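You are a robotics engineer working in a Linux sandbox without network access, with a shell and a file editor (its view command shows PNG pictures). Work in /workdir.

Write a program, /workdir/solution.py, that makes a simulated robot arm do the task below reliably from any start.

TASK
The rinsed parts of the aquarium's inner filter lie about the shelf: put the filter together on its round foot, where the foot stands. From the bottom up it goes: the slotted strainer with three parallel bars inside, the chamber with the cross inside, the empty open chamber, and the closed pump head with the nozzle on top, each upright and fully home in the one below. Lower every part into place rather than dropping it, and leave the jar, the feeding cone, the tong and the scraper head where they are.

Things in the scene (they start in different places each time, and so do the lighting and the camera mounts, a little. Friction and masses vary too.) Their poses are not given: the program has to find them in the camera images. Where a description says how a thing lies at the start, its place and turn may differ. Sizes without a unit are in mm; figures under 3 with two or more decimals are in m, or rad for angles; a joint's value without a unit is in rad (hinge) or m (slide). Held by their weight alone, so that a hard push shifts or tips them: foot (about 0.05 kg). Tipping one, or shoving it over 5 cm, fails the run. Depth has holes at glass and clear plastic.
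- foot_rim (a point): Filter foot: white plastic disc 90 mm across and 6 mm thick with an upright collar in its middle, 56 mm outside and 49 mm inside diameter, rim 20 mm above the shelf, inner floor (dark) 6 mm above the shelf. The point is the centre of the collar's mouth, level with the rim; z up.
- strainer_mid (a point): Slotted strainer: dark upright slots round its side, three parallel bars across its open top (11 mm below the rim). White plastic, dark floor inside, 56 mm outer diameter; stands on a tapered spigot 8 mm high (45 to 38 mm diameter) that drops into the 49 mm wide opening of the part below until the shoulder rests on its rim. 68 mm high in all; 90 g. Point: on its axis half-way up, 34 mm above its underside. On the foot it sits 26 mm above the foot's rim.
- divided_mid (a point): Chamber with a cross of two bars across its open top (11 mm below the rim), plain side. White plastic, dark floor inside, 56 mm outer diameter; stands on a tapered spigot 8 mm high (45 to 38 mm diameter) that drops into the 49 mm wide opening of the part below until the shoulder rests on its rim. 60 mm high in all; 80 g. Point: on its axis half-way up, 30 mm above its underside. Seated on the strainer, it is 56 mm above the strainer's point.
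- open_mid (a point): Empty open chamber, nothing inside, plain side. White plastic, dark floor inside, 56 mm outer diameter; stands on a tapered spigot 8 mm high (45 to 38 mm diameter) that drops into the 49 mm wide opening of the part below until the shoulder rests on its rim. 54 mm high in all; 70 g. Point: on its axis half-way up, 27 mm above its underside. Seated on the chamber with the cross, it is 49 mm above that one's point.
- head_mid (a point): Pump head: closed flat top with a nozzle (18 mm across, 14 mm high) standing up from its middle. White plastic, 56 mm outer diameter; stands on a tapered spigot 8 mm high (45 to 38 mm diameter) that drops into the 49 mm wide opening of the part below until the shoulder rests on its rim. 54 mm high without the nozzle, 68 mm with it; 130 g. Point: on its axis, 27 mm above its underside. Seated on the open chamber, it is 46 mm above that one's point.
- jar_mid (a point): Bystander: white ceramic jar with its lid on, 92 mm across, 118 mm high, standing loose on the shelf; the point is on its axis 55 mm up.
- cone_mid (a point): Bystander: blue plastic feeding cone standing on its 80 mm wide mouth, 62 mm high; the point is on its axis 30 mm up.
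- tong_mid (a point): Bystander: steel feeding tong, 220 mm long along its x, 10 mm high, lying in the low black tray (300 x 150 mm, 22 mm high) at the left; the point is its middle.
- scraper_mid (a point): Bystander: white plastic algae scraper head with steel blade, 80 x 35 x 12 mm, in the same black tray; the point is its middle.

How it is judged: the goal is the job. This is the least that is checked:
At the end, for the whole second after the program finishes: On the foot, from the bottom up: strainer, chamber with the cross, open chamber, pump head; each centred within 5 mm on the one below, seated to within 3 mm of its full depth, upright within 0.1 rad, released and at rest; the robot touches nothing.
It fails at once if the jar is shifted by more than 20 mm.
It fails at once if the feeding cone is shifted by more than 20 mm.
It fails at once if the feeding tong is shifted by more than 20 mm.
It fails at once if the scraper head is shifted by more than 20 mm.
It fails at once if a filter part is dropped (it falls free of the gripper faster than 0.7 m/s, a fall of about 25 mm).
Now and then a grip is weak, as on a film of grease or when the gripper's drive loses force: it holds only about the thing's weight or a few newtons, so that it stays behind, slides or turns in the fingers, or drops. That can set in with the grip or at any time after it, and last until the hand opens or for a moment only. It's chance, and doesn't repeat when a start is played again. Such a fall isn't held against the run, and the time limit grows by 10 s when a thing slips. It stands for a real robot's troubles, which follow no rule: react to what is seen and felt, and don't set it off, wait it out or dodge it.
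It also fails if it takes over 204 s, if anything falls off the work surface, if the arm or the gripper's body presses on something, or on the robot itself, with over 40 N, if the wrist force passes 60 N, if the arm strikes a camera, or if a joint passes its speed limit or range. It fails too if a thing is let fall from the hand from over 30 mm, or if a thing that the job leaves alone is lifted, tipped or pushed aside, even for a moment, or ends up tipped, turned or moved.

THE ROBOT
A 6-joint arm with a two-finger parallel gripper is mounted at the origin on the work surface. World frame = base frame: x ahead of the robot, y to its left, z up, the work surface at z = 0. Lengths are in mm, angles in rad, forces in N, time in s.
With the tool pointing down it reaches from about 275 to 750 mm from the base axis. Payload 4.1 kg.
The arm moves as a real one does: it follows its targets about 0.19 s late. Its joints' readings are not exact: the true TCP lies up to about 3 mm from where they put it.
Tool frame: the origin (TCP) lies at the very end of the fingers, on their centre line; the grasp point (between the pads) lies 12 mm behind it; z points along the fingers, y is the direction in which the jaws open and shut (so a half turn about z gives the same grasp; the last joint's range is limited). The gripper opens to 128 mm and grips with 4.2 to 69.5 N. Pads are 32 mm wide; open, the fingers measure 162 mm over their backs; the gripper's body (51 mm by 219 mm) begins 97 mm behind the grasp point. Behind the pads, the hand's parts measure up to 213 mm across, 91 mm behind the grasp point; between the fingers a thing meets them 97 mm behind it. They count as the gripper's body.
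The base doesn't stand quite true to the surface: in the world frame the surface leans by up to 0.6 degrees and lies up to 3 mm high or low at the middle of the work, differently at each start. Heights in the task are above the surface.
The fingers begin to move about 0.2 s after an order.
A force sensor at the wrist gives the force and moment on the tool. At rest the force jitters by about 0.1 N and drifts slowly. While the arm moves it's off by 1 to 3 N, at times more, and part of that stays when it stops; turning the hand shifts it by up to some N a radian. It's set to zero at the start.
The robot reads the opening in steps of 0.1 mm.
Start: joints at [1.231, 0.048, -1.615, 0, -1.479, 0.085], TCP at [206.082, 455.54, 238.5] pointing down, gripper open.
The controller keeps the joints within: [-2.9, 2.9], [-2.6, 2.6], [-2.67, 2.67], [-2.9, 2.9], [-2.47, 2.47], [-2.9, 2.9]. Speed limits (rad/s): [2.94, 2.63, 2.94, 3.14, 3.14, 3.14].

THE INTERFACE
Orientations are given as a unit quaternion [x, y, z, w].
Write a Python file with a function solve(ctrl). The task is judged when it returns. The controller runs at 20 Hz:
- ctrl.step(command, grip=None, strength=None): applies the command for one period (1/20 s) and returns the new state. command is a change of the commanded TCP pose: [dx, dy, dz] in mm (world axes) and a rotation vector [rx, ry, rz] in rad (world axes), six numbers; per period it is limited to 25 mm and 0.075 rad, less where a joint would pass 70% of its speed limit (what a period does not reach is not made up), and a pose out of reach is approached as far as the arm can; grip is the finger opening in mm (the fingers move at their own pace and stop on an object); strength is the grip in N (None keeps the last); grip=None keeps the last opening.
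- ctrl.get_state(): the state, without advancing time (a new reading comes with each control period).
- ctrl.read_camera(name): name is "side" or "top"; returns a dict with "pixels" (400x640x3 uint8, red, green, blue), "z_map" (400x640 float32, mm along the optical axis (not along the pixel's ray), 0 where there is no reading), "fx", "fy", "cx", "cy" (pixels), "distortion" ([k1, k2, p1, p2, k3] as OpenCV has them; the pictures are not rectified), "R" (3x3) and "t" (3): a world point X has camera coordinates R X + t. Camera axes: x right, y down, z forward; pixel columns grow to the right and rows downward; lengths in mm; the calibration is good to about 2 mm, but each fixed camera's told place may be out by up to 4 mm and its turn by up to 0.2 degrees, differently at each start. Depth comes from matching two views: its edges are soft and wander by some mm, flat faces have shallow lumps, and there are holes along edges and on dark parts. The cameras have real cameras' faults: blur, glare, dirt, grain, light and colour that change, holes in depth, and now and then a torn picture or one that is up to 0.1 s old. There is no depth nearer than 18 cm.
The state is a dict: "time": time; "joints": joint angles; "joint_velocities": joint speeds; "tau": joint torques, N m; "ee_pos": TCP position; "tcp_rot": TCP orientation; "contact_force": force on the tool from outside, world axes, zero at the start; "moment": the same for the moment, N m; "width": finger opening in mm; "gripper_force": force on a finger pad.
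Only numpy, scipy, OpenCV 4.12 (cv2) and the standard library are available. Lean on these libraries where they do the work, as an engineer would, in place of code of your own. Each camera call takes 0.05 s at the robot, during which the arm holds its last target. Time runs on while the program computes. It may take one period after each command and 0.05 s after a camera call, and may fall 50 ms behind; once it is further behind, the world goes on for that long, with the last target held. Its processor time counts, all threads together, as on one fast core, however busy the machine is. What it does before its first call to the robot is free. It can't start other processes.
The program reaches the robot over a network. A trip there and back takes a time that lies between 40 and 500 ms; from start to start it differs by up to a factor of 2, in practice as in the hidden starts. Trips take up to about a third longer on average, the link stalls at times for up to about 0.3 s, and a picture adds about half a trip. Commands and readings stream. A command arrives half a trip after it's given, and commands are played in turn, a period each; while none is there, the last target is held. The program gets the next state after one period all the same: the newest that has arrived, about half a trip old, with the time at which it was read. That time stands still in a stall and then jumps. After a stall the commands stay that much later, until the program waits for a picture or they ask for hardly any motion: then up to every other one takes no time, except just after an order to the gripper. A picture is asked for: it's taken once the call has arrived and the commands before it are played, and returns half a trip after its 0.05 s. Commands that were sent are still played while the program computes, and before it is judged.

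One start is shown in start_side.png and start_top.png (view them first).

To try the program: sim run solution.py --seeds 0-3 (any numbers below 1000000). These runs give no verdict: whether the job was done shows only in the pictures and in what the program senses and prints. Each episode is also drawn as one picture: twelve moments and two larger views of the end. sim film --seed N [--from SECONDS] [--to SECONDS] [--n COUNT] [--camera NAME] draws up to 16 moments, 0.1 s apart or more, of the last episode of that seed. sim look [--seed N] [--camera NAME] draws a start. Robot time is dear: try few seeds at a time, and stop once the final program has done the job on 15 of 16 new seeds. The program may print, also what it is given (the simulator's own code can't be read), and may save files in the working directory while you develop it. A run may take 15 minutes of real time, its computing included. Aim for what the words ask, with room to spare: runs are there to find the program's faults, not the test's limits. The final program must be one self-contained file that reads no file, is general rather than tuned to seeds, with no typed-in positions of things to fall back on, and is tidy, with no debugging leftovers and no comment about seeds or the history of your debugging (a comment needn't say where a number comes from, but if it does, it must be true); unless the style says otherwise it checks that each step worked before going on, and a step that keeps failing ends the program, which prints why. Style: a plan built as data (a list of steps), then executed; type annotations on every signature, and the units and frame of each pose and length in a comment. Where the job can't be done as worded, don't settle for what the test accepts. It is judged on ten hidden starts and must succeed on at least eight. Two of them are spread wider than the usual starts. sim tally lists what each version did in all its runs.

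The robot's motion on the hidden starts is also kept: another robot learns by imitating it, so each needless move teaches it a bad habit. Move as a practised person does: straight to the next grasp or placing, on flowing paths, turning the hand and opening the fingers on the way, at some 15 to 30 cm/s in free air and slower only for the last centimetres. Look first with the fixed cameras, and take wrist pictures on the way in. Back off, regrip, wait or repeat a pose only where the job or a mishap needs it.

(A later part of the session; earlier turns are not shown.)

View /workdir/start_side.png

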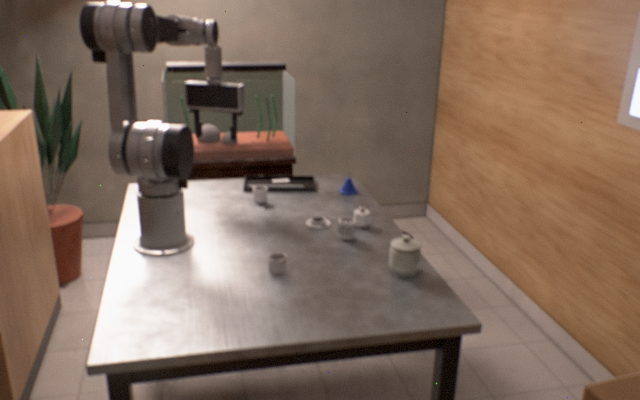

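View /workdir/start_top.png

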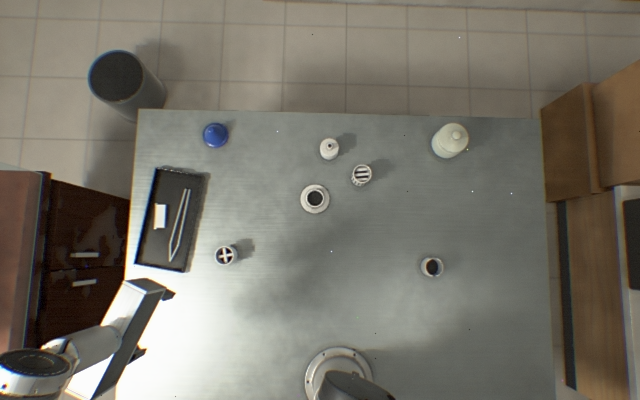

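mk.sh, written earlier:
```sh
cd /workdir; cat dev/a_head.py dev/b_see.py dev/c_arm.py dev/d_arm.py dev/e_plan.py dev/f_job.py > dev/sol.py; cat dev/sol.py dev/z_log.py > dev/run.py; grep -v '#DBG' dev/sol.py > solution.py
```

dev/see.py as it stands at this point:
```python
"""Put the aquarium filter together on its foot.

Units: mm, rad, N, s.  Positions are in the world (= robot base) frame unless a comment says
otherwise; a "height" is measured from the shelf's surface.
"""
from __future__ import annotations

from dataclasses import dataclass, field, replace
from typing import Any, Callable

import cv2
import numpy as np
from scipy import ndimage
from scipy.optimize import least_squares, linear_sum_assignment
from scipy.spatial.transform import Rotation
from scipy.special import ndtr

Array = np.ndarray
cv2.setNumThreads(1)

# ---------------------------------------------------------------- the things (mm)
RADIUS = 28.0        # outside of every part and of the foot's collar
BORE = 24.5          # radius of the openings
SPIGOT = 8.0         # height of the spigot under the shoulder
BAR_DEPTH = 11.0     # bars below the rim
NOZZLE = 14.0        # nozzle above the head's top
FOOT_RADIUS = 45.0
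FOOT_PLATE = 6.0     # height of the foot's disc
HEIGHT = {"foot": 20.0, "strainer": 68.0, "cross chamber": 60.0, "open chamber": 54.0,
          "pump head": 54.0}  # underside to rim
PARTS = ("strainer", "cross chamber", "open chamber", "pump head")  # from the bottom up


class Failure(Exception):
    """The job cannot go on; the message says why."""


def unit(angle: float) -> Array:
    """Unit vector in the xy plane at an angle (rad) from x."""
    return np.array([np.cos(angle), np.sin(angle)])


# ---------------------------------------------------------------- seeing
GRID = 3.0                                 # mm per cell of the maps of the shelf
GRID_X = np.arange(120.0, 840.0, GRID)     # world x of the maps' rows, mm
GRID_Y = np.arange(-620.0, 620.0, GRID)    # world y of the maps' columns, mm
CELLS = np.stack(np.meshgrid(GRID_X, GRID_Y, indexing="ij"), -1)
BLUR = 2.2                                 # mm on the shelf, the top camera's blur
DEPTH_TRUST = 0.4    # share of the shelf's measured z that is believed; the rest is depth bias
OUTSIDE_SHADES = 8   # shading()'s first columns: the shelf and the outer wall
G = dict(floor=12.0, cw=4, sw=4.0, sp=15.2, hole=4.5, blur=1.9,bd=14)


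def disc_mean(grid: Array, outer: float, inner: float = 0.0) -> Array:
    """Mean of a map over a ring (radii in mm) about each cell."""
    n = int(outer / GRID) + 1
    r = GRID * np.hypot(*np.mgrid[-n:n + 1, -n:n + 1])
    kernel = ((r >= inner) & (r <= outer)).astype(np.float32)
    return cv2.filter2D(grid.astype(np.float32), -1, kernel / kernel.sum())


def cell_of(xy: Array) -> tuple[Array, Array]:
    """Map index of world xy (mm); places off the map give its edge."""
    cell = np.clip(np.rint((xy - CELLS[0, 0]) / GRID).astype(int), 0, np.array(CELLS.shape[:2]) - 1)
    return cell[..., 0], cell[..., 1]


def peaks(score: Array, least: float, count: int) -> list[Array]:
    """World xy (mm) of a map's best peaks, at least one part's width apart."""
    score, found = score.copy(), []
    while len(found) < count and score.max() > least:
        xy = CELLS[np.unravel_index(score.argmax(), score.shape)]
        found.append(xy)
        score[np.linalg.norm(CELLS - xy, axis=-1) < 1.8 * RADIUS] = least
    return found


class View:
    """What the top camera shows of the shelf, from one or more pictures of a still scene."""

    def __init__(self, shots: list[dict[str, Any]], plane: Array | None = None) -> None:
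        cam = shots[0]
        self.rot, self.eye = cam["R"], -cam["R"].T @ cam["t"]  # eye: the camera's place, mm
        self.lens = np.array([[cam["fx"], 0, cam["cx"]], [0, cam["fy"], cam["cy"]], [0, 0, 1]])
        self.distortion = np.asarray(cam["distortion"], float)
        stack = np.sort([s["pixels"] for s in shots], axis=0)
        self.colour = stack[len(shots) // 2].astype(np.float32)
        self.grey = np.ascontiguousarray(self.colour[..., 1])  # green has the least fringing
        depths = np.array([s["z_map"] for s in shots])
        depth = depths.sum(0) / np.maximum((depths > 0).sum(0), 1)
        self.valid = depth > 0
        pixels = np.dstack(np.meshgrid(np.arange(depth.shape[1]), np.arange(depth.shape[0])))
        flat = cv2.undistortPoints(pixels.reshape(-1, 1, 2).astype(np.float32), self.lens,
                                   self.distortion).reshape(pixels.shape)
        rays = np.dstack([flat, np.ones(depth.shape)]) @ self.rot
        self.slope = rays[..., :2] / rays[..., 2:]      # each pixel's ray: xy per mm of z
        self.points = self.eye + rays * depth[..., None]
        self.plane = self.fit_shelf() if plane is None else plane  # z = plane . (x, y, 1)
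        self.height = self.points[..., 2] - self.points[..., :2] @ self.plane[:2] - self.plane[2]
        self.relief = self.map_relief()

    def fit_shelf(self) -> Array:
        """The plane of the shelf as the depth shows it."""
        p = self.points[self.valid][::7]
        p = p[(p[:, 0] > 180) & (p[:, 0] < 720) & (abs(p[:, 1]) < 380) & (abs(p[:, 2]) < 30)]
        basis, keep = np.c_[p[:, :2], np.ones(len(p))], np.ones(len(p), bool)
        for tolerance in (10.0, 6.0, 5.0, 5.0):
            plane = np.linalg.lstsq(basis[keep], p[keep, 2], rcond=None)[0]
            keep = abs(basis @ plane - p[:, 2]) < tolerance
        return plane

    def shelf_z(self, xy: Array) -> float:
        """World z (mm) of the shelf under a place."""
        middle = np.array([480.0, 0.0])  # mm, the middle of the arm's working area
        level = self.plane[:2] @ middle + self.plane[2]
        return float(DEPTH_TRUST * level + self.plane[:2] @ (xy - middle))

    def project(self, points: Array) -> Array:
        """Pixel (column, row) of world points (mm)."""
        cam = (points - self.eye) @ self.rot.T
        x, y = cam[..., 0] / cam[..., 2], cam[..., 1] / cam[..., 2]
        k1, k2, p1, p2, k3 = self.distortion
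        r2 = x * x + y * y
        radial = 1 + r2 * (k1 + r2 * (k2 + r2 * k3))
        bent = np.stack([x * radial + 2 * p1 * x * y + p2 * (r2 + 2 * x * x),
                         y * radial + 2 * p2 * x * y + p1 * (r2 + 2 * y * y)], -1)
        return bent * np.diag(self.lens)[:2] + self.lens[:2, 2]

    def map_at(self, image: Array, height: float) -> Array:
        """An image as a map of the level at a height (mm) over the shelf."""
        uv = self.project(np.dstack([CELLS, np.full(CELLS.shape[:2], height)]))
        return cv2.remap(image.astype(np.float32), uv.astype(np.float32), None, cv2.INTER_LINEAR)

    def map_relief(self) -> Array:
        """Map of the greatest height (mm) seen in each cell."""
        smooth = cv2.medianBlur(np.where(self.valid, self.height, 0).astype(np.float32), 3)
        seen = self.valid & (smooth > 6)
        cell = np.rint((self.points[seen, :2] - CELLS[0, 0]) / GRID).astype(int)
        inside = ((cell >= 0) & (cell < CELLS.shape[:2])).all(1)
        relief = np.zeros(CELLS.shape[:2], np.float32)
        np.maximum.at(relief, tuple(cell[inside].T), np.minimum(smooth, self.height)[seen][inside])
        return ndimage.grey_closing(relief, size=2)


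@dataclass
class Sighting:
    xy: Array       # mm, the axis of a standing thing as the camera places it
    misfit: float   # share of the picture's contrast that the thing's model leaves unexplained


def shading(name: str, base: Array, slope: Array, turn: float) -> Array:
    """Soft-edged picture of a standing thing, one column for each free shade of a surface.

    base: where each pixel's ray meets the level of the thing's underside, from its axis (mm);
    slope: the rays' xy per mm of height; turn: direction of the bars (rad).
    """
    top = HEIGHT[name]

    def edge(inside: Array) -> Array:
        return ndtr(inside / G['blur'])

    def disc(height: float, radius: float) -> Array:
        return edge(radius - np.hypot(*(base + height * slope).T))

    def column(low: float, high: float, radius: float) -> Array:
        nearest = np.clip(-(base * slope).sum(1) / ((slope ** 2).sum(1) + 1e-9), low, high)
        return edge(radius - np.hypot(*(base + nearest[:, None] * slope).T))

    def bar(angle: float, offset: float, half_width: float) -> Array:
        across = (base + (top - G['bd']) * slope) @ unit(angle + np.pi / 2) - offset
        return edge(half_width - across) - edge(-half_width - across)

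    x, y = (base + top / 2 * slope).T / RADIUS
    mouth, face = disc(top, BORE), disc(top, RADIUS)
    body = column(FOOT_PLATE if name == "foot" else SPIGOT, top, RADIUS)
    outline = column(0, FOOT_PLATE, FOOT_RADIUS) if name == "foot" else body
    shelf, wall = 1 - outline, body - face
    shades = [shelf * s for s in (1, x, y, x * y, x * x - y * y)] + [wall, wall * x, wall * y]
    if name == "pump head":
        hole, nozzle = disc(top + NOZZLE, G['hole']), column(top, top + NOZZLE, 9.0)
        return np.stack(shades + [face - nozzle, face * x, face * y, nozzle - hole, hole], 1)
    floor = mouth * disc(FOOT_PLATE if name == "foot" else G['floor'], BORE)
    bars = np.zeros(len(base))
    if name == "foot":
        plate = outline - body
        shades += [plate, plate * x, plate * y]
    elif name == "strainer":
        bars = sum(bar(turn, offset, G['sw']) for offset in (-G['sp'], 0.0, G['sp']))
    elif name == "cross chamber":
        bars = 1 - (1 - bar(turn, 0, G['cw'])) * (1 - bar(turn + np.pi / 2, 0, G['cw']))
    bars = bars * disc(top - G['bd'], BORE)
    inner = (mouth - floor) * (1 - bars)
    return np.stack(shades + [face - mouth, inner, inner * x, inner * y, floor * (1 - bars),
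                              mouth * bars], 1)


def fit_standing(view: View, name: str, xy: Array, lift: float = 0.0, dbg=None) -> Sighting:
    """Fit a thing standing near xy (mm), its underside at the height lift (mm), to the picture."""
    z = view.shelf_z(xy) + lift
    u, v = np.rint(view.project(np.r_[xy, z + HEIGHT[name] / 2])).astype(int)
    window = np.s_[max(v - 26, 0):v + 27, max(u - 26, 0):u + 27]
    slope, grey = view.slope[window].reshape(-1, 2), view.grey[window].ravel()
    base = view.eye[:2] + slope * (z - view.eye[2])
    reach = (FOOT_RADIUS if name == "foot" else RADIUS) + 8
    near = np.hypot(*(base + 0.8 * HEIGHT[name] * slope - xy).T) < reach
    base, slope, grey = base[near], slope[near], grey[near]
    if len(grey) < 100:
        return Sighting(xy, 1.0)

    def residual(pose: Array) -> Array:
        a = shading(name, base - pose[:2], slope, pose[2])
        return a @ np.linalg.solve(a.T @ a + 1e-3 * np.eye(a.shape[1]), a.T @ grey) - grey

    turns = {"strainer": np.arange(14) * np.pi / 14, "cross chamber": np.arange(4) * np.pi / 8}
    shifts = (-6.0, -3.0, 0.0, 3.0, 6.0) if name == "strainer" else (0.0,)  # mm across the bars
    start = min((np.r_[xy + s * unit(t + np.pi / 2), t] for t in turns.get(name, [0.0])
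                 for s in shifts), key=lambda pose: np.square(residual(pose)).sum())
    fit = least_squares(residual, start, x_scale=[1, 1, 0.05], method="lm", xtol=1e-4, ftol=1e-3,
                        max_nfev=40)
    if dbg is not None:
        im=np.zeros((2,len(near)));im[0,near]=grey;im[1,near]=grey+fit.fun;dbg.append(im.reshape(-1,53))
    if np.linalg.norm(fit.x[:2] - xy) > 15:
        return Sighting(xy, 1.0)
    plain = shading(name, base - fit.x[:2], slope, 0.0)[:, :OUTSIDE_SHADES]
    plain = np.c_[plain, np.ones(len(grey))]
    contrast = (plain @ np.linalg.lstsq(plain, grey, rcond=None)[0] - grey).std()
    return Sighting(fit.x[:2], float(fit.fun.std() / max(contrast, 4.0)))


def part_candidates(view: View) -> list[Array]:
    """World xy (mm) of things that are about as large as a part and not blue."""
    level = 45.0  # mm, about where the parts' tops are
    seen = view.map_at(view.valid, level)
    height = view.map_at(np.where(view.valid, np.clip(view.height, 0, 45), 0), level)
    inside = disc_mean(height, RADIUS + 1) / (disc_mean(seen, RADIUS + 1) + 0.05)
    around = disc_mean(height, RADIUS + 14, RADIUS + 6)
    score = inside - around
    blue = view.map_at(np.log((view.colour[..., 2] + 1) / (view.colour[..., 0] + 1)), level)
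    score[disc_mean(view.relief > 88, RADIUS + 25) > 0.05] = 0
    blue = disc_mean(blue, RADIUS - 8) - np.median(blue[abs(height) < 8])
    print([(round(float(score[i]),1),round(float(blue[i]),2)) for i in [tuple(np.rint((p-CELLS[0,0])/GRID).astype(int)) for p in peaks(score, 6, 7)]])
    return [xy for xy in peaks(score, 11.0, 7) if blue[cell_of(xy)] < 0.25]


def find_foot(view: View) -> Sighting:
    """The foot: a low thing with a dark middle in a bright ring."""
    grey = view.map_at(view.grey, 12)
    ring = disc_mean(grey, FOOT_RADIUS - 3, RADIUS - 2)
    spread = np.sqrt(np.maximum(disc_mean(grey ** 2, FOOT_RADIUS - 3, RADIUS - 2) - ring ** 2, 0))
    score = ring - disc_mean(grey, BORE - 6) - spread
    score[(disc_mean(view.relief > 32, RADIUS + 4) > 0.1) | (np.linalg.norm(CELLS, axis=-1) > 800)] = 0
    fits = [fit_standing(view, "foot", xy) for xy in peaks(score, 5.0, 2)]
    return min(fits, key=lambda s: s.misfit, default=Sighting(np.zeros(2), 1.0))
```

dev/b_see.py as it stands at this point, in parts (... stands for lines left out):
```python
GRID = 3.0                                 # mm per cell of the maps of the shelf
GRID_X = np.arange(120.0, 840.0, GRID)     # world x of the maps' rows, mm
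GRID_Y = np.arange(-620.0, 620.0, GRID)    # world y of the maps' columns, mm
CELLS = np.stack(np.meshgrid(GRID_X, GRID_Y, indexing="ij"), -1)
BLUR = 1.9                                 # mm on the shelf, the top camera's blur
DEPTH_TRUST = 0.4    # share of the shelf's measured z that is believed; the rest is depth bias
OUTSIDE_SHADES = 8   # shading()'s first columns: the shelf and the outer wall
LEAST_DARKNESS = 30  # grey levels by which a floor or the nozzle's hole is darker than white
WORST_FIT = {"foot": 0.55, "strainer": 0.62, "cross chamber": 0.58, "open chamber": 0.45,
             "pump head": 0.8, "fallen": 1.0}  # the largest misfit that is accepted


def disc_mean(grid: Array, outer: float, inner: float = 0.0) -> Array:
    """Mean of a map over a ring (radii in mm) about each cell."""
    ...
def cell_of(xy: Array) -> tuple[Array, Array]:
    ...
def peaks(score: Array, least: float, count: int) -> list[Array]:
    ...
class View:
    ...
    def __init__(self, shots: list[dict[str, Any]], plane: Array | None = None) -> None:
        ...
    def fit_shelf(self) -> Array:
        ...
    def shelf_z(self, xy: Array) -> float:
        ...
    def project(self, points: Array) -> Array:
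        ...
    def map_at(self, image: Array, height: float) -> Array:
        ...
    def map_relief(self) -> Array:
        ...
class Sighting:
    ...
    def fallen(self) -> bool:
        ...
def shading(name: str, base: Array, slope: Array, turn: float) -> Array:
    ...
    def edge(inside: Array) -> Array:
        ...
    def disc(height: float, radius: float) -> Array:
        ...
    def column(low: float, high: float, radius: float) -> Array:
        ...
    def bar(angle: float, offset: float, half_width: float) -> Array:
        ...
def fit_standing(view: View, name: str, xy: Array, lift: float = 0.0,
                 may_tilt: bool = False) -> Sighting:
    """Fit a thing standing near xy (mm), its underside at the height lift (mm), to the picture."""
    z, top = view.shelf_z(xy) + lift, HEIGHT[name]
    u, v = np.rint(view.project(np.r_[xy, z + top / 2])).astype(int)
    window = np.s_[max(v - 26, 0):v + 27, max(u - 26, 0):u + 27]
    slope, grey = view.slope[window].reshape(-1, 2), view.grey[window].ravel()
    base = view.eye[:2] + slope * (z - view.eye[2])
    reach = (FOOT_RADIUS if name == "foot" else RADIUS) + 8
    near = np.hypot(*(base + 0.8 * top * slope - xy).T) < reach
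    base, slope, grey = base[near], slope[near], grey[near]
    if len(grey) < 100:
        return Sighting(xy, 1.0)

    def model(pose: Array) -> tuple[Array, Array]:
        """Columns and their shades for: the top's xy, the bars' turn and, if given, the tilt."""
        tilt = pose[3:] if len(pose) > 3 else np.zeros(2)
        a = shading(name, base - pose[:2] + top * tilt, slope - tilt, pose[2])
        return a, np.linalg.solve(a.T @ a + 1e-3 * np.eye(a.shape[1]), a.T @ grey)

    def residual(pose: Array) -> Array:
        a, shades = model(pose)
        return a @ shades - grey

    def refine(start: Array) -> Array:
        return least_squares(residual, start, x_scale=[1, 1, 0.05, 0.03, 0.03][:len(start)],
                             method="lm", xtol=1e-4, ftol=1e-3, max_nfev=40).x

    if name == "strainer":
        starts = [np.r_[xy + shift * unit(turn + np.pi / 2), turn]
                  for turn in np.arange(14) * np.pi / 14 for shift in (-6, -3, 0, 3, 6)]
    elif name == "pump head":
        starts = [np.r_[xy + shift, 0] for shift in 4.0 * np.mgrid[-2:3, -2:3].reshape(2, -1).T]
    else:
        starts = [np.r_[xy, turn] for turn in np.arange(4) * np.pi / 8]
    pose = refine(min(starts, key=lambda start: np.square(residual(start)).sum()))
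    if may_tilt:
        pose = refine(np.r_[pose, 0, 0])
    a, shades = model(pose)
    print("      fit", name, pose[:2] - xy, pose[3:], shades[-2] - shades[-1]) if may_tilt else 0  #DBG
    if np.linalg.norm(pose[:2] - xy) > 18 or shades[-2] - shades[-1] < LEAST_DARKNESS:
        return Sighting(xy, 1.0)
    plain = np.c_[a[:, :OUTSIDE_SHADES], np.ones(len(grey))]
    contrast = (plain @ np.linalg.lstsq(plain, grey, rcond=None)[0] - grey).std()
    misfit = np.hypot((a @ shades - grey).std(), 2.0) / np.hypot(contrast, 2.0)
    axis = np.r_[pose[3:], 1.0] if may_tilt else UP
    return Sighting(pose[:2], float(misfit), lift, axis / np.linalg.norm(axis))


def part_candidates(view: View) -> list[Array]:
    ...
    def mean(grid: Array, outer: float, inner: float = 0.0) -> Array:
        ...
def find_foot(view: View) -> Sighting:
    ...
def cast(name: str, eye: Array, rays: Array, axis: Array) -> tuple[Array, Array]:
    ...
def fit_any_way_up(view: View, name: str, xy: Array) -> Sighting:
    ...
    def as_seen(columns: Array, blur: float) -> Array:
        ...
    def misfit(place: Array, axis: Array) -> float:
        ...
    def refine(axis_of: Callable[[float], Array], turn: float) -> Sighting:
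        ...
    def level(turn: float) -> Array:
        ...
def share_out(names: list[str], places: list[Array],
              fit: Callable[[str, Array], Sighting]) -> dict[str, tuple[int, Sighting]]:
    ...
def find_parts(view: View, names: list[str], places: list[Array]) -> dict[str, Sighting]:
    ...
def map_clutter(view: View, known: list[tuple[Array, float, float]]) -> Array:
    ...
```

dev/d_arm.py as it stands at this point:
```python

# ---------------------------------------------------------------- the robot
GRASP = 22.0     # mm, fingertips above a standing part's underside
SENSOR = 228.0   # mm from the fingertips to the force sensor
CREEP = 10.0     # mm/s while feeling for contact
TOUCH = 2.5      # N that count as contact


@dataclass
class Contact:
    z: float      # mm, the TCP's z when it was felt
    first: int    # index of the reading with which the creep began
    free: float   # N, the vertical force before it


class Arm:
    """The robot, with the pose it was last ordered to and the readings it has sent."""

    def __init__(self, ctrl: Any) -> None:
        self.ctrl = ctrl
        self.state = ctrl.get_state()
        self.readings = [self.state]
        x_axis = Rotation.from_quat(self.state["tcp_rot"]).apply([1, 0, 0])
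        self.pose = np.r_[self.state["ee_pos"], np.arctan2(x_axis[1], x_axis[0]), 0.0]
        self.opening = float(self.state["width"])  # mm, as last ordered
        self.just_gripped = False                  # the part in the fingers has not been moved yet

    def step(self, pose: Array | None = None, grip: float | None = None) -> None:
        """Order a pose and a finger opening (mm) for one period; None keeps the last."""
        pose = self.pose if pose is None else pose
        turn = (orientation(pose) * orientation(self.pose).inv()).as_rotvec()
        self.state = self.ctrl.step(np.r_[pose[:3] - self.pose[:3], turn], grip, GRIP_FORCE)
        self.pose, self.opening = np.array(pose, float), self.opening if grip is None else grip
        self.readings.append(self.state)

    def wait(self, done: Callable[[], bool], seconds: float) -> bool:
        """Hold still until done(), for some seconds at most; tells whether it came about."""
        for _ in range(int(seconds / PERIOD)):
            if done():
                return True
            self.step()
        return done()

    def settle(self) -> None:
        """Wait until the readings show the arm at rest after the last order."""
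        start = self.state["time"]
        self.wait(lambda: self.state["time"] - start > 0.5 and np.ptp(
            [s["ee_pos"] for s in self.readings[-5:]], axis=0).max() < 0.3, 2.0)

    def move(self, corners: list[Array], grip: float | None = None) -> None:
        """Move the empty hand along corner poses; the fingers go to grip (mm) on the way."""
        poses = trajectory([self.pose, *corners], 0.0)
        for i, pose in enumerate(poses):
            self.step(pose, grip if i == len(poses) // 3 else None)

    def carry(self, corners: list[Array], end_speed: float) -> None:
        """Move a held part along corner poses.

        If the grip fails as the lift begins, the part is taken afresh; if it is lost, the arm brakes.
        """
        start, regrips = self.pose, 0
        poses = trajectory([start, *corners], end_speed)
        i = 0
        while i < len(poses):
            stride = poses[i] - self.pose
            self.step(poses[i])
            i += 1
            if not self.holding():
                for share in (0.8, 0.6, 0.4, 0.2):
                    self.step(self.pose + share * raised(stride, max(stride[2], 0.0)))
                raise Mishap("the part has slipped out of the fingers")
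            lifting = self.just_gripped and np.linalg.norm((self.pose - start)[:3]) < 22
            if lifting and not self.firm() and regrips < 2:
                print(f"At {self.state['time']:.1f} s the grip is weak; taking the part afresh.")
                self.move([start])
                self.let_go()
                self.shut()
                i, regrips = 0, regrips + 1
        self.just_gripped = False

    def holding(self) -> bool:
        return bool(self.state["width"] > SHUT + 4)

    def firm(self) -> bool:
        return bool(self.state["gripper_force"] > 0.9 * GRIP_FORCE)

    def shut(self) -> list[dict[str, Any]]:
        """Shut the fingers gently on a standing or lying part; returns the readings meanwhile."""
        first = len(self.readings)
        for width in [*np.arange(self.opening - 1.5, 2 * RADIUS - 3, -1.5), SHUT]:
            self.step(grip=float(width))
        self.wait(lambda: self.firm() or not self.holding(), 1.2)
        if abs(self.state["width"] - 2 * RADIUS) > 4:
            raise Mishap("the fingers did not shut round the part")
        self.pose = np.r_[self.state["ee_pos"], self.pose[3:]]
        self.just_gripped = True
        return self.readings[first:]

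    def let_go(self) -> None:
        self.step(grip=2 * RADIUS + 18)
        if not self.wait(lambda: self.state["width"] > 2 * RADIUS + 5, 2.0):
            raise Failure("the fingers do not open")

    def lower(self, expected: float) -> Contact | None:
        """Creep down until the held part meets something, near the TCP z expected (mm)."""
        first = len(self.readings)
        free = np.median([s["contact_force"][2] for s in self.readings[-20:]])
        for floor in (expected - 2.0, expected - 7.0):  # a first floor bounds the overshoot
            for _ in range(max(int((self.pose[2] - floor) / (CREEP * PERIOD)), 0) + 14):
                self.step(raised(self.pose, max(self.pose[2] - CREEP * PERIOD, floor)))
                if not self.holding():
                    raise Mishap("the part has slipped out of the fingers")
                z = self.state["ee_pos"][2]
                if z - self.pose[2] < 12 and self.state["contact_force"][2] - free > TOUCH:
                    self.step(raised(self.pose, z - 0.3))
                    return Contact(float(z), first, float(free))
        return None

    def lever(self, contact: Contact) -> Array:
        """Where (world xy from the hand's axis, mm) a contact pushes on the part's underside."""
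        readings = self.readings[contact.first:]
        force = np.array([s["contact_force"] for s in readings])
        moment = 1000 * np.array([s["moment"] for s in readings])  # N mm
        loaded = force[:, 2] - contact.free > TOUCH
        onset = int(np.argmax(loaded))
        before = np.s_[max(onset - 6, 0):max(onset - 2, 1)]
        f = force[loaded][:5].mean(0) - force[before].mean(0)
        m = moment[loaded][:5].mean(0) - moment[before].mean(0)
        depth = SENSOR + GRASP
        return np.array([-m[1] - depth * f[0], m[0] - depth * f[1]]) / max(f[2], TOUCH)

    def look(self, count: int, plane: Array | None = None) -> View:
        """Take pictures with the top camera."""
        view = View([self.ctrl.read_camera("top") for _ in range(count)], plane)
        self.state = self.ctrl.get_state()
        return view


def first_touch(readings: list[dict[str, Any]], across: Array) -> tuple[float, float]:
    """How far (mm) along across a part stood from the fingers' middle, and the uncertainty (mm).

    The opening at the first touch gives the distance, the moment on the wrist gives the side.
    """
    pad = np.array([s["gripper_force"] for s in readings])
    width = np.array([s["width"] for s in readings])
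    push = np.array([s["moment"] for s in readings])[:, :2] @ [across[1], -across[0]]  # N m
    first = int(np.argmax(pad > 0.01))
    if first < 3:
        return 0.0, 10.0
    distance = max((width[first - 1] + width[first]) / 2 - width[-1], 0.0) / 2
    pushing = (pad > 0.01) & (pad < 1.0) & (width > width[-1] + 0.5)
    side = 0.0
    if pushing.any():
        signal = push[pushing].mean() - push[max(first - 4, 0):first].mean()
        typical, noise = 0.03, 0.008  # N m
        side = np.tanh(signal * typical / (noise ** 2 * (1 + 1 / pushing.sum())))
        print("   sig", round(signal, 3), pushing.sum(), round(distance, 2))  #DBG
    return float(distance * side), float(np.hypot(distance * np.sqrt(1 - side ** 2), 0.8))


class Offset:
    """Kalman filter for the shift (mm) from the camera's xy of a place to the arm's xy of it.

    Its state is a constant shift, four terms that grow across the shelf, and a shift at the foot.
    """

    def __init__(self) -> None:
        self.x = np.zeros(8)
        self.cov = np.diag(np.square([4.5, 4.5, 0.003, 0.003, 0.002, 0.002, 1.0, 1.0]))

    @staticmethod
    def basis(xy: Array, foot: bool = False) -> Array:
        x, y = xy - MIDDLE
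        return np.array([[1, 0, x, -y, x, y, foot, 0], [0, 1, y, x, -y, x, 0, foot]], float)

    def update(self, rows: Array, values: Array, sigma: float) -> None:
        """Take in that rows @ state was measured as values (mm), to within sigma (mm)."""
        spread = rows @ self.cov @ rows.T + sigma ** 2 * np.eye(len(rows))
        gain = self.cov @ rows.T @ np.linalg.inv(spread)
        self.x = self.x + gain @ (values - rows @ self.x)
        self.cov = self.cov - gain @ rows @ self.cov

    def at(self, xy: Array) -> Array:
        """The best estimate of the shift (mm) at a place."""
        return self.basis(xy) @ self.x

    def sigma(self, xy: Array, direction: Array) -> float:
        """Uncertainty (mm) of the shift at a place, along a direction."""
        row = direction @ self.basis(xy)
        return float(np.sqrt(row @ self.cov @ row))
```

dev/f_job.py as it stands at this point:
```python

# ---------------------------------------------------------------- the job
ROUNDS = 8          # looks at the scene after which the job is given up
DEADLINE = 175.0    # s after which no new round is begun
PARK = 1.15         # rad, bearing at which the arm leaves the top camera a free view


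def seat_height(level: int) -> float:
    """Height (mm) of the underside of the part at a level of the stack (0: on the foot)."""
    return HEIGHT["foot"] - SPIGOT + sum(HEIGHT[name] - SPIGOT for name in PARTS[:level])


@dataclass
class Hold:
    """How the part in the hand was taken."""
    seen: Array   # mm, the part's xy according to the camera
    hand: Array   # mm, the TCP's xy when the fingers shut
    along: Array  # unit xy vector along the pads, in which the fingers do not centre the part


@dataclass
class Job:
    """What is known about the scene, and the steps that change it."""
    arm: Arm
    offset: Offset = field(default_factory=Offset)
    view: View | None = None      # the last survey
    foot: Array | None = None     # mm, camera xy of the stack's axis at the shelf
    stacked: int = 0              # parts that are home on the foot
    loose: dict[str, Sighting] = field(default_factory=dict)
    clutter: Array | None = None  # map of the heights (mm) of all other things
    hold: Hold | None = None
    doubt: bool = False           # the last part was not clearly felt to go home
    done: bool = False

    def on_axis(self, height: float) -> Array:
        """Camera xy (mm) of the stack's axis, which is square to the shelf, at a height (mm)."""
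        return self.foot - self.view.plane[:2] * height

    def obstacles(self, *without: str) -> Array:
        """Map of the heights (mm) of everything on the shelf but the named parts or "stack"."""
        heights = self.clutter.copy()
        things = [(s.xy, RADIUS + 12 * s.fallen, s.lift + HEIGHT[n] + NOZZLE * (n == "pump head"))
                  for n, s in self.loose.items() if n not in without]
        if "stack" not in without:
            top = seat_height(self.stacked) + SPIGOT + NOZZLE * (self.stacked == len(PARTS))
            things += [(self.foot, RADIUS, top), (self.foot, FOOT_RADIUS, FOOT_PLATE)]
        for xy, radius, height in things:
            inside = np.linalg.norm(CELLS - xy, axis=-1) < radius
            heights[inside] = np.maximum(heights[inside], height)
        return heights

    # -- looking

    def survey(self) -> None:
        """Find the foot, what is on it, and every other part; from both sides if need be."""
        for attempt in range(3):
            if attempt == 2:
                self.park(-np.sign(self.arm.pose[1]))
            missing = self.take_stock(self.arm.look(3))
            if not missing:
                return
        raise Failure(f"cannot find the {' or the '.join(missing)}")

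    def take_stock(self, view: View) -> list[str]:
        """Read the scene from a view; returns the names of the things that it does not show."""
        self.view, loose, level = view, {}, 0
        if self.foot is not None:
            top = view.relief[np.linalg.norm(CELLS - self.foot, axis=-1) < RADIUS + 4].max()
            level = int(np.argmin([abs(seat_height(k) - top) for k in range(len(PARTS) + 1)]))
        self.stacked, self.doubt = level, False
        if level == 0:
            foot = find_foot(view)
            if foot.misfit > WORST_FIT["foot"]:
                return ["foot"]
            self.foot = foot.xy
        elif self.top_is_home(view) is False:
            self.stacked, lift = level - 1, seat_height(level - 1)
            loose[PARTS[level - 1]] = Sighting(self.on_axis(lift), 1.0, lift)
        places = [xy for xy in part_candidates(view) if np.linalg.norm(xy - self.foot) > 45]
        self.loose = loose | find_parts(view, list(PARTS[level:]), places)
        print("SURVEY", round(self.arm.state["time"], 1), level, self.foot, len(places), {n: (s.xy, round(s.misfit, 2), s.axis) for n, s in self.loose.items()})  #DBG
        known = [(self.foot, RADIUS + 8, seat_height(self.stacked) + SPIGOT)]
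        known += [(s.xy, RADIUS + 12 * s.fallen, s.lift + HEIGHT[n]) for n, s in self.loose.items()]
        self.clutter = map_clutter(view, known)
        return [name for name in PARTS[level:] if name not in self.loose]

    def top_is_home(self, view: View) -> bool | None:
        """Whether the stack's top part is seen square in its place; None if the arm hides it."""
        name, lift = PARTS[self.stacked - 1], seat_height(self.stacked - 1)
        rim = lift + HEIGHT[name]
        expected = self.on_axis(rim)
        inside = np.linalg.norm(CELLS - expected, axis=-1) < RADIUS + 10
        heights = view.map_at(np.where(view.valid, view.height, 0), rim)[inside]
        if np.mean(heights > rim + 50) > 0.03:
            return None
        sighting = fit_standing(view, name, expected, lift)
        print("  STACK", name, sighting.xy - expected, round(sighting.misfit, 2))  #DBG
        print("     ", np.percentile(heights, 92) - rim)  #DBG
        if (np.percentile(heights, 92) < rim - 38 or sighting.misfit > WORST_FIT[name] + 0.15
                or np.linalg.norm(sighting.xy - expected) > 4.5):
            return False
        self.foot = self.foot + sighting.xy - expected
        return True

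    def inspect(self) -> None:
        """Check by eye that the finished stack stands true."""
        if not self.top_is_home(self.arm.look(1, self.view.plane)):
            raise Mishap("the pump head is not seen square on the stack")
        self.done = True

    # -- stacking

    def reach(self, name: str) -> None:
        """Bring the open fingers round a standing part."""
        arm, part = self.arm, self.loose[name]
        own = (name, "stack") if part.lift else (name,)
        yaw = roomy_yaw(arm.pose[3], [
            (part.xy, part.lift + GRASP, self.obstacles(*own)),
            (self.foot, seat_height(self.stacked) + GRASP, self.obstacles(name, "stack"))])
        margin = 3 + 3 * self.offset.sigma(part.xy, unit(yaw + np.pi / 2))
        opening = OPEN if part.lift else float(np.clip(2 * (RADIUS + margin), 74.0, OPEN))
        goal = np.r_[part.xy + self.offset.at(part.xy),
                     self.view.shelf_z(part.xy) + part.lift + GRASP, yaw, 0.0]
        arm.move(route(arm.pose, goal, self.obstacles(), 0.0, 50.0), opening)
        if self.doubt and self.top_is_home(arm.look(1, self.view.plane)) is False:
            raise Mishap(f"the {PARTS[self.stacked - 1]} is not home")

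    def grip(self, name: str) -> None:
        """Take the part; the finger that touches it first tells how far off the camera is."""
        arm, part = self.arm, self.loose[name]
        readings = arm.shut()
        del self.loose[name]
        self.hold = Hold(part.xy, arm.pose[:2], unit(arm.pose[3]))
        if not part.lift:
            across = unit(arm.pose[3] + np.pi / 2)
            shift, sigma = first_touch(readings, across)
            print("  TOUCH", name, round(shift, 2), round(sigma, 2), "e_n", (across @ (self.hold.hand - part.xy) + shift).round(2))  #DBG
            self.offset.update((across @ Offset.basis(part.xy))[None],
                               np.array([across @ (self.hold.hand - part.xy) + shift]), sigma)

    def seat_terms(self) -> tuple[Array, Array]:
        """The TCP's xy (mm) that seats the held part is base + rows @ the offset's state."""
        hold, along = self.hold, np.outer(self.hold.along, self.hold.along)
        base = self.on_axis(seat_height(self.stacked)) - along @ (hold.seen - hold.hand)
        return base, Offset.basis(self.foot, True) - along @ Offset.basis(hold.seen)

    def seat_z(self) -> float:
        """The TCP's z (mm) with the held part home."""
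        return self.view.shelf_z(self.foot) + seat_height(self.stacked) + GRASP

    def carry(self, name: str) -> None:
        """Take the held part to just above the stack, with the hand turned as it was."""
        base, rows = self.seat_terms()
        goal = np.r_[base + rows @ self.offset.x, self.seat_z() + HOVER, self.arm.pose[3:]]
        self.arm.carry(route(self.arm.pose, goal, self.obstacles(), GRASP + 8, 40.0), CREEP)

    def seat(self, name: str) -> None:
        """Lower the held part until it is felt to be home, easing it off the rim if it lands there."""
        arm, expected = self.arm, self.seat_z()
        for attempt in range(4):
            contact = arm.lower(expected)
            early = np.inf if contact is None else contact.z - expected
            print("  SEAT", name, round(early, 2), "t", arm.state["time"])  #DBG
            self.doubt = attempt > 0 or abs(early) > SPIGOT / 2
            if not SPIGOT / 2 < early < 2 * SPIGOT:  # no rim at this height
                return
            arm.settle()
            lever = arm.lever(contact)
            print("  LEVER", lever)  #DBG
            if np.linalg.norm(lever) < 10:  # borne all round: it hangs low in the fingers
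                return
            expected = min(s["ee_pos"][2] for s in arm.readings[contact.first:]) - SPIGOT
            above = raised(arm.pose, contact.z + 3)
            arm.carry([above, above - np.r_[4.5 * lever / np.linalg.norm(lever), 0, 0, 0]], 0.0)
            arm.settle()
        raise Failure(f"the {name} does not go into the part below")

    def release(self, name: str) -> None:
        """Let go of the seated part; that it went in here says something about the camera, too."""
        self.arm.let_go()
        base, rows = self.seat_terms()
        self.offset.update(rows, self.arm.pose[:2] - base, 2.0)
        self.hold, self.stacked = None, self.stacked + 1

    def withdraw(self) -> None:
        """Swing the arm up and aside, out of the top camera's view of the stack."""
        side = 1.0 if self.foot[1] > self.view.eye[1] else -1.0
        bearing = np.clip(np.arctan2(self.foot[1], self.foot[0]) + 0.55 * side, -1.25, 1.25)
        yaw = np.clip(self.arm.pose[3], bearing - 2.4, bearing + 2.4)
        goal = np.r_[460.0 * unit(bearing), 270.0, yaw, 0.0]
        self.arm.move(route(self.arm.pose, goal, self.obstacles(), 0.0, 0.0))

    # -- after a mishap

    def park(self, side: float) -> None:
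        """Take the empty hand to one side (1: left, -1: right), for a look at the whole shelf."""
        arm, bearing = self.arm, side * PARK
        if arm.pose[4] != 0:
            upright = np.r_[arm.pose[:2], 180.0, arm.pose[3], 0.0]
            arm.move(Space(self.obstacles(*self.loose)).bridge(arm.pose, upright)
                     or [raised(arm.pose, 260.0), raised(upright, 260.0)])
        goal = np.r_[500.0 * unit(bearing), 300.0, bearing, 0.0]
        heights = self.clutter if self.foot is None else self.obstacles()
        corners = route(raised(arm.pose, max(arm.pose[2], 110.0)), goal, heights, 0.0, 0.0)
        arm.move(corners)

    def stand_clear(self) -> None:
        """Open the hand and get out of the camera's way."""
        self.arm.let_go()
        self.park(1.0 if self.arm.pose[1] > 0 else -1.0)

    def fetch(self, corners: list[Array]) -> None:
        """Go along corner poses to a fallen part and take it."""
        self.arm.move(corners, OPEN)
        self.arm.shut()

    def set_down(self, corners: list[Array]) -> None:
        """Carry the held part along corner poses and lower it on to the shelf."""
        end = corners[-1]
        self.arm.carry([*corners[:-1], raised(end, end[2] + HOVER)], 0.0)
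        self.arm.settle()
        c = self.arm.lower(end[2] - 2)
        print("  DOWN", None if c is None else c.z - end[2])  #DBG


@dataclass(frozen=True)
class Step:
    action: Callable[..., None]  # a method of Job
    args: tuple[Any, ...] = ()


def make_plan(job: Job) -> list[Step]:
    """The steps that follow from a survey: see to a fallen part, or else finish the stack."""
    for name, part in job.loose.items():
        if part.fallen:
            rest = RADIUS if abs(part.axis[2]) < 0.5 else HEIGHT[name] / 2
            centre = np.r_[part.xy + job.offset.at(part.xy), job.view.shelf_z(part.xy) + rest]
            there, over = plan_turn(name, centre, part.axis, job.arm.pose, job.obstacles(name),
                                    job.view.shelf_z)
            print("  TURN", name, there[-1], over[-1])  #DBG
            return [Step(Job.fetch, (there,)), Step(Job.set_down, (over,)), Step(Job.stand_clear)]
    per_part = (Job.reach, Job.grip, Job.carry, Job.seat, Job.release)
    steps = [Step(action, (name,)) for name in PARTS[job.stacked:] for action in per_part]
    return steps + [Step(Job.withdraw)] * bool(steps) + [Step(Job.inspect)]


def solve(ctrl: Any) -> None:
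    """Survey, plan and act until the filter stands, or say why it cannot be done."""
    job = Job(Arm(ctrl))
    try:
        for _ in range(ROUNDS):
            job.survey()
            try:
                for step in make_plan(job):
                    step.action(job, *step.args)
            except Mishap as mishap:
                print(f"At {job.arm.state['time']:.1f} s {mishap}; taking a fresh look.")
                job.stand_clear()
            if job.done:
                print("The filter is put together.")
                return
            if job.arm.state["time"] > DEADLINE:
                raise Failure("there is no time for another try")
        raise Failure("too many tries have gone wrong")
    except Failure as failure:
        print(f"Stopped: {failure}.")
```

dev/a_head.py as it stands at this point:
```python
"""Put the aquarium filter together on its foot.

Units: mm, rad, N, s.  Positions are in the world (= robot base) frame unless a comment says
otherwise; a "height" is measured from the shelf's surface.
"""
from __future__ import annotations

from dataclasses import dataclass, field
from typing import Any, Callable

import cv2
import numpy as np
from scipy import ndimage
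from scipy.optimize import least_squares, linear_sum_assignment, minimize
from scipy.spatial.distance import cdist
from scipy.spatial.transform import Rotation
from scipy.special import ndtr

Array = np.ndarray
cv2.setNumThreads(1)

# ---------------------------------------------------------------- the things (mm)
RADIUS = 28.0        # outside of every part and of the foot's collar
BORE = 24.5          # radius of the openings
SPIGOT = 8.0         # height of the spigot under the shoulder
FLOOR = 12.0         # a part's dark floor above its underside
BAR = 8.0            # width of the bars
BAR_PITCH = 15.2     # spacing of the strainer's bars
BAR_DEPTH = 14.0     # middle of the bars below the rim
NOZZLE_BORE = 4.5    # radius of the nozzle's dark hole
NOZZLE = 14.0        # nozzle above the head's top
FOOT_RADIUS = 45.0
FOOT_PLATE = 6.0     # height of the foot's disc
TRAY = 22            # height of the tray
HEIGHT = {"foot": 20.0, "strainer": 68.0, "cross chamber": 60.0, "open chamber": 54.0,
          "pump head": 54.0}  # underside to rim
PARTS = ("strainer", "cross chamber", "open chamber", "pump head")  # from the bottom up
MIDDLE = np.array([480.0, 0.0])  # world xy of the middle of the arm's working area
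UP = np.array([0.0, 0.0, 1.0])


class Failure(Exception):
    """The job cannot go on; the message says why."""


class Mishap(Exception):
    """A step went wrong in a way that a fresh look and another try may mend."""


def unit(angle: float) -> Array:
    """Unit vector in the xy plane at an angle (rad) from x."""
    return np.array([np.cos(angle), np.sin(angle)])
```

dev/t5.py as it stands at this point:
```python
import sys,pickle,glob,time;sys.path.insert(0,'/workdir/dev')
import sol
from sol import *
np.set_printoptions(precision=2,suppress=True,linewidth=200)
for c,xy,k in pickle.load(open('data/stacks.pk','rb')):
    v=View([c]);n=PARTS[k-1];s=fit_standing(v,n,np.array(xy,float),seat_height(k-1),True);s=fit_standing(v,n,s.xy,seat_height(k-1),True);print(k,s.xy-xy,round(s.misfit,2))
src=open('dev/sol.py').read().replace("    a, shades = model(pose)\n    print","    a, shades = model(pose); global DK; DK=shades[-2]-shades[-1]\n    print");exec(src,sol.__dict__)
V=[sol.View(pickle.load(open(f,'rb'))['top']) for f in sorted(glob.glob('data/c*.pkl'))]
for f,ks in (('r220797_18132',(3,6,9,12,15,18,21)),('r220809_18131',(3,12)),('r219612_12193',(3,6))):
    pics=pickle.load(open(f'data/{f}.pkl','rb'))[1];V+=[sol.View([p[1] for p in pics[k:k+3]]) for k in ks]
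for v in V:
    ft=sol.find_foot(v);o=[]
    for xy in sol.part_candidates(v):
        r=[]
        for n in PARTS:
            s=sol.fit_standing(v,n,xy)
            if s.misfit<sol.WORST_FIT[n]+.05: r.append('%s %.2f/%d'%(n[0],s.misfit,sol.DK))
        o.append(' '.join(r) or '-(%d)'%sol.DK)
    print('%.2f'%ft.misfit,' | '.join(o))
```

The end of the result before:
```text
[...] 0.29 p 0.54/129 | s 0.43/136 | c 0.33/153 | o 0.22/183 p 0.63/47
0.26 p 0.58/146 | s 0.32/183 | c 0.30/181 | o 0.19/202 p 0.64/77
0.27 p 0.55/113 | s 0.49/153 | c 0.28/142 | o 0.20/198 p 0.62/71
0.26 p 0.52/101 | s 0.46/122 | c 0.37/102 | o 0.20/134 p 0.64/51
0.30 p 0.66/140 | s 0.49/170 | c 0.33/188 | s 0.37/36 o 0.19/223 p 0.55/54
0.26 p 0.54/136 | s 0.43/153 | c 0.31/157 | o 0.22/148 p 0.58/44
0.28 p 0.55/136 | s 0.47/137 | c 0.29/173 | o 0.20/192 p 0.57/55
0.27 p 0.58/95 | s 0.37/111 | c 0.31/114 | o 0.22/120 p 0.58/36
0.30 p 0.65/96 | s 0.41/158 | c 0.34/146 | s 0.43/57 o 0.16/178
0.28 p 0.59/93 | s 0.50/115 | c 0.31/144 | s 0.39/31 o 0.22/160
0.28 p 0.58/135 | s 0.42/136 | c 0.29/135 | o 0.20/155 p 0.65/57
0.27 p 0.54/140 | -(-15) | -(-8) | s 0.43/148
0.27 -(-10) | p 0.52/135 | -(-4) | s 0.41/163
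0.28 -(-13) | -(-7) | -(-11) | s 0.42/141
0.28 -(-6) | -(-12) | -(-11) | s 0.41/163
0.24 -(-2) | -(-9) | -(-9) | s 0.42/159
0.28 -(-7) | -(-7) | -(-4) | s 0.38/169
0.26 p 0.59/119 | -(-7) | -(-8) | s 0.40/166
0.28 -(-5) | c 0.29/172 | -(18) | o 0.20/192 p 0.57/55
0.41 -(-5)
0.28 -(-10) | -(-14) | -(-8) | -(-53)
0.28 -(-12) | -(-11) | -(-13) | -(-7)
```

```bash
cd /workdir; cat > dev/ed.py <<'E'
def sub(f,*pairs):
    s=open(f).read()
    for a,b in pairs:
        assert a in s,(f,a)
        s=s.replace(a,b)
    open(f,'w').write(s)
def cut(f,a,b,new):
    s=open(f).read();i=s.index(a);j=s.index(b,i);open(f,'w').write(s[:i]+new+s[j:])
E
python3 - <<'E'
import sys;sys.path.insert(0,'dev')
from ed import *
f='dev/b_see.py'
sub(f,(''', lift: float = 0.0,
                 may_tilt: bool = False)''',", lift: float = 0.0)"),("LEAST_DARKNESS = 30","LEAST_DARKNESS = 25"))
cut(f,"    def model(pose",'    if name == "strainer":\n        starts','''    def residual(pose: Array) -> Array:
        a = shading(name, base - pose[:2], slope, pose[2])
        return a @ np.linalg.solve(a.T @ a + 1e-3 * np.eye(a.shape[1]), a.T @ grey) - grey

''')
cut(f,"    pose = refine(min","def part_candidates",'''    start = min(starts, key=lambda pose: np.square(residual(pose)).sum())
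    fit = least_squares(residual, start, x_scale=[1, 1, 0.05], method="lm", xtol=1e-4, ftol=1e-3,
                        max_nfev=40)
    a = shading(name, base - fit.x[:2], slope, fit.x[2])
    weights = a[:, -2:] ** 4
    white, dark = grey @ weights / (weights.sum(0) + 1e-9)
    global DK; DK = white - dark  #DBG
    if np.linalg.norm(fit.x[:2] - xy) > 18 or white - dark < LEAST_DARKNESS:
        return Sighting(xy, 1.0, lift)
    plain = np.c_[a[:, :OUTSIDE_SHADES], np.ones(len(grey))]
    contrast = (plain @ np.linalg.lstsq(plain, grey, rcond=None)[0] - grey).std()
    return Sighting(fit.x[:2], float(np.hypot(fit.fun.std(), 2.0) / np.hypot(contrast, 2.0)), lift)


''')
f='dev/d_arm.py'
cut(f,"SENSOR = ","class Arm",'''CREEP = 10.0     # mm/s while feeling for contact
TOUCH = 2.5      # N that count as a touch
PRESS = 6.0      # N that show that a part can go no further


''')
cut(f,"    def lower(","    def look(",'''    def lower(self, expected: float) -> bool:
        """Creep down until the held part is stopped; tells whether it came to rest cleanly.

        That is: near the TCP z expected (mm), and without a touch well above it.
        """
        free = np.median([s["contact_force"][2] for s in self.readings[-20:]])
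        clean = True
        for floor in (expected - 2.0, expected - 7.0):  # a first floor bounds the overshoot
            for _ in range(max(int((self.pose[2] - floor) / (CREEP * PERIOD)), 0) + 14):
                self.step(raised(self.pose, max(self.pose[2] - CREEP * PERIOD, floor)))
                if not self.holding():
                    raise Mishap("the part has slipped out of the fingers")
                z, push = self.state["ee_pos"][2], self.state["contact_force"][2] - free
                if z - self.pose[2] > 12:  # the readings are still those of the fast approach
                    continue
                clean &= not (push > TOUCH and z > expected + SPIGOT / 2)
                if push > PRESS:
                    self.step(raised(self.pose, z - 0.3))
                    print("  LOWER", round(z - expected, 2), clean, round(self.state["time"], 1))  #DBG
                    return bool(clean and z > expected - SPIGOT / 2)
        print("  LOWER none", round(self.state["time"], 1))  #DBG
        return False

''')
sub(f,('if abs(self.state["width"] - 2 * RADIUS) > 4:','if not self.holding() or self.state["width"] > 2 * RADIUS + 14:'))
f='dev/f_job.py'
sub(f,('''    doubt: bool = False           # the last part was not clearly felt to go home
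''',''),("    stacked: int = 0              # parts that are home on the foot\n",'''    stacked: int = 0              # parts on the foot
    sure: int = 0                 # how many of them were felt or seen to be home
'''),
("        self.stacked, self.doubt = level, False\n","        self.stacked, self.sure = level, min(self.sure, level)\n"),
("""            self.stacked, lift = level - 1, seat_height(level - 1)
""","""            self.stacked, lift = level - 1, seat_height(level - 1)
            self.sure = min(self.sure, self.stacked)
"""),
("if self.doubt and self.top_is_home","if self.sure < self.stacked and self.top_is_home"),
('''        if not self.top_is_home(self.arm.look(1, self.view.plane)):
''','''        if self.top_is_home(self.arm.look(1, self.view.plane)) is False or self.sure < len(PARTS):
'''),
("heights = self.clutter if self.foot is None else self.obstacles()","""heights = self.view.relief
        if self.clutter is not None:  # a lost part may have landed on the stack
            heights = replace(self, stacked=min(self.stacked + 1, len(PARTS))).obstacles()"""),
("DEADLINE = 175.0","DEADLINE = 185.0"),
('''        c = self.arm.lower(end[2] - 2)
        print("  DOWN", None if c is None else c.z - end[2])  #DBG
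''','''        self.arm.lower(end[2] - 2.0)

    def put_aside(self, name: str) -> None:
        """Stand the held part on a free place of the shelf."""
        heights = self.obstacles()
        spots = Space(heights).open_spots(self.foot)
        if not spots:
            raise Failure(f"there is no free place for the {name}")
        goal = np.r_[spots[0], self.view.shelf_z(spots[0]) + GRASP, self.arm.pose[3:]]
        self.set_down(route(self.arm.pose, goal, heights, GRASP + 8, 50.0))
'''),
('''    per_part = (''','''    for name, part in job.loose.items():
        if part.lift:
            return [*(Step(action, (name,)) for action in (Job.reach, Job.grip, Job.put_aside)),
                    Step(Job.stand_clear)]
    per_part = ('''),
("see to a fallen part, or else finish the stack","see to a fallen or crooked part, or finish the stack"),
("    def seat_terms(self) -> tuple[Array, Array]:","    def seat_terms(self) -> tuple[Array, Array]:"),
)
cut(f,"    def top_is_home","    def inspect",'''    def top_is_home(self, view: View) -> bool | None:
        """Whether the stack's top part is seen in its place; None if the view cannot tell.

        One that was felt to go home may be further out: then the foot has slid along with it.
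        """
        name, lift = PARTS[self.stacked - 1], seat_height(self.stacked - 1)
        rim, felt = lift + HEIGHT[name], self.sure == self.stacked
        expected = self.on_axis(rim)
        inside = np.linalg.norm(CELLS - expected, axis=-1) < RADIUS + 10
        heights = view.map_at(np.where(view.valid, view.height, np.nan), rim)[inside]
        if np.mean(heights > rim + 50) > 0.03:
            return None
        if np.isnan(heights).mean() < 0.4 and np.nanpercentile(heights, 92) < rim - 38:
            return False
        sighting = fit_standing(view, name, expected, lift)
        print("  STACK", name, sighting.xy - expected, round(sighting.misfit, 2), felt, np.nanpercentile(heights, 92) - rim)  #DBG
        if sighting.misfit > WORST_FIT[name] + 0.08:
            return None if felt else False
        if np.linalg.norm(sighting.xy - expected) > (9.0 if felt else 4.0):
            return False
        self.foot, self.sure = self.foot + sighting.xy - expected, self.stacked
        return True

''')
cut(f,"    def seat(self","    def withdraw",'''    def seat(self, name: str) -> None:
        """Lower the held part home; that it went in just here says something about the camera."""
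        if self.arm.lower(self.seat_z()):
            base, rows = self.seat_terms()
            self.offset.update(rows, self.arm.pose[:2] - base, 2.0)
            self.sure = self.stacked + 1
        else:
            print(f"The {name} was not clearly felt to go home; it will be checked by eye.")

    def release(self, name: str) -> None:
        """Let go of the part on the stack."""
        self.arm.let_go()
        self.hold, self.stacked = None, self.stacked + 1

''')
sub('dev/a_head.py',("dataclass, field","dataclass, field, replace"))
s=open('dev/t5.py').read()
s=s.replace("s=fit_standing(v,n,np.array(xy,float),seat_height(k-1),True);s=fit_standing(v,n,s.xy,seat_height(k-1),True);print(k,s.xy-xy,round(s.misfit,2))","s=fit_standing(v,n,np.array(xy,float),seat_height(k-1));print(k,s.xy-xy,round(s.misfit,2),sol.DK)")
s='\n'.join(l for l in s.split('\n') if not l.startswith('src='));open('dev/t5.py','w').write(s)
E
sh dev/mk.sh; OMP_NUM_THREADS=1 python3 dev/t5.py
```

```text
1 [0. 0.] 1.0 -81.64232562755083
2 [ 5.63 -0.17] 0.57 110.61752257345515
3 [ 3.85 -0.95] 0.39 121.44556485685216
4 [0. 0.] 1.0 -50.92620766511462
1 [0. 0.] 1.0 -106.82718216908623
2 [0. 0.] 1.0 -23.553055950038953
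4 [0. 0.] 1.0 -33.932795711337064
3 [-0.01 -0.78] 0.17 154.5110900507014
4 [-0.06 -0.69] 0.56 130.04449624881306
4 [2.55 1.01] 0.5 110.44962656492663
4 [-1.67  0.32] 0.45 136.5440073003371
4 [0.93 0.14] 0.59 82.12132928350968
0.30 p 0.56/118 | s 0.44/78 | c 0.36/124 | o 0.20/120 p 0.58/46
0.29 p 0.54/110 | s 0.43/103 | c 0.33/127 | o 0.22/126 p 0.63/41
0.26 p 0.58/127 | s 0.32/137 | c 0.30/151 | o 0.19/149 p 0.64/65
0.27 p 0.55/94 | s 0.49/118 | c 0.28/116 | o 0.20/146 p 0.62/60
0.26 p 0.52/86 | s 0.46/95 | c 0.37/84 | o 0.20/100 p 0.64/43
0.30 p 0.66/127 | s 0.49/128 | c 0.33/156 | o 0.19/164 p 0.55/26
0.26 p 0.54/116 | s 0.43/111 | c 0.31/127 | o 0.22/103 p 0.58/33
0.28 p 0.55/117 | s 0.47/104 | c 0.29/144 | o 0.20/140 p 0.57/45
0.27 p 0.58/84 | s 0.37/82 | c 0.31/95 | o 0.22/88 p 0.58/30
0.30 p 0.65/100 | s 0.41/118 | c 0.34/120 | s 0.43/34 o 0.16/132
0.28 p 0.59/83 | s 0.50/88 | c 0.31/119 | o 0.22/113
0.28 p 0.58/117 | s 0.42/102 | c 0.29/112 | o 0.20/114 p 0.65/47
0.27 p 0.54/117 | -(-12) | -(-18) | s 0.43/107
0.27 -(-13) | p 0.52/116 | -(-3) | s 0.41/117
0.28 -(-16) | -(-14) | -(-20) | s 0.42/102
0.28 -(-9) | -(-14) | -(-19) | s 0.41/117
0.24 -(-9) | -(-18) | -(-19) | s 0.42/115
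0.28 -(-8) | -(-13) | -(-8) | s 0.38/122
0.26 p 0.59/104 | -(-9) | -(-14) | s 0.40/119
0.28 -(-12) | c 0.29/143 | -(18) | o 0.20/139 p 0.57/43
0.41 -(-13)
0.28 -(-17) | -(-11) | -(-16) | -(-43)
0.28 -(-12) | -(-18) | -(-10) | -(-16)
```

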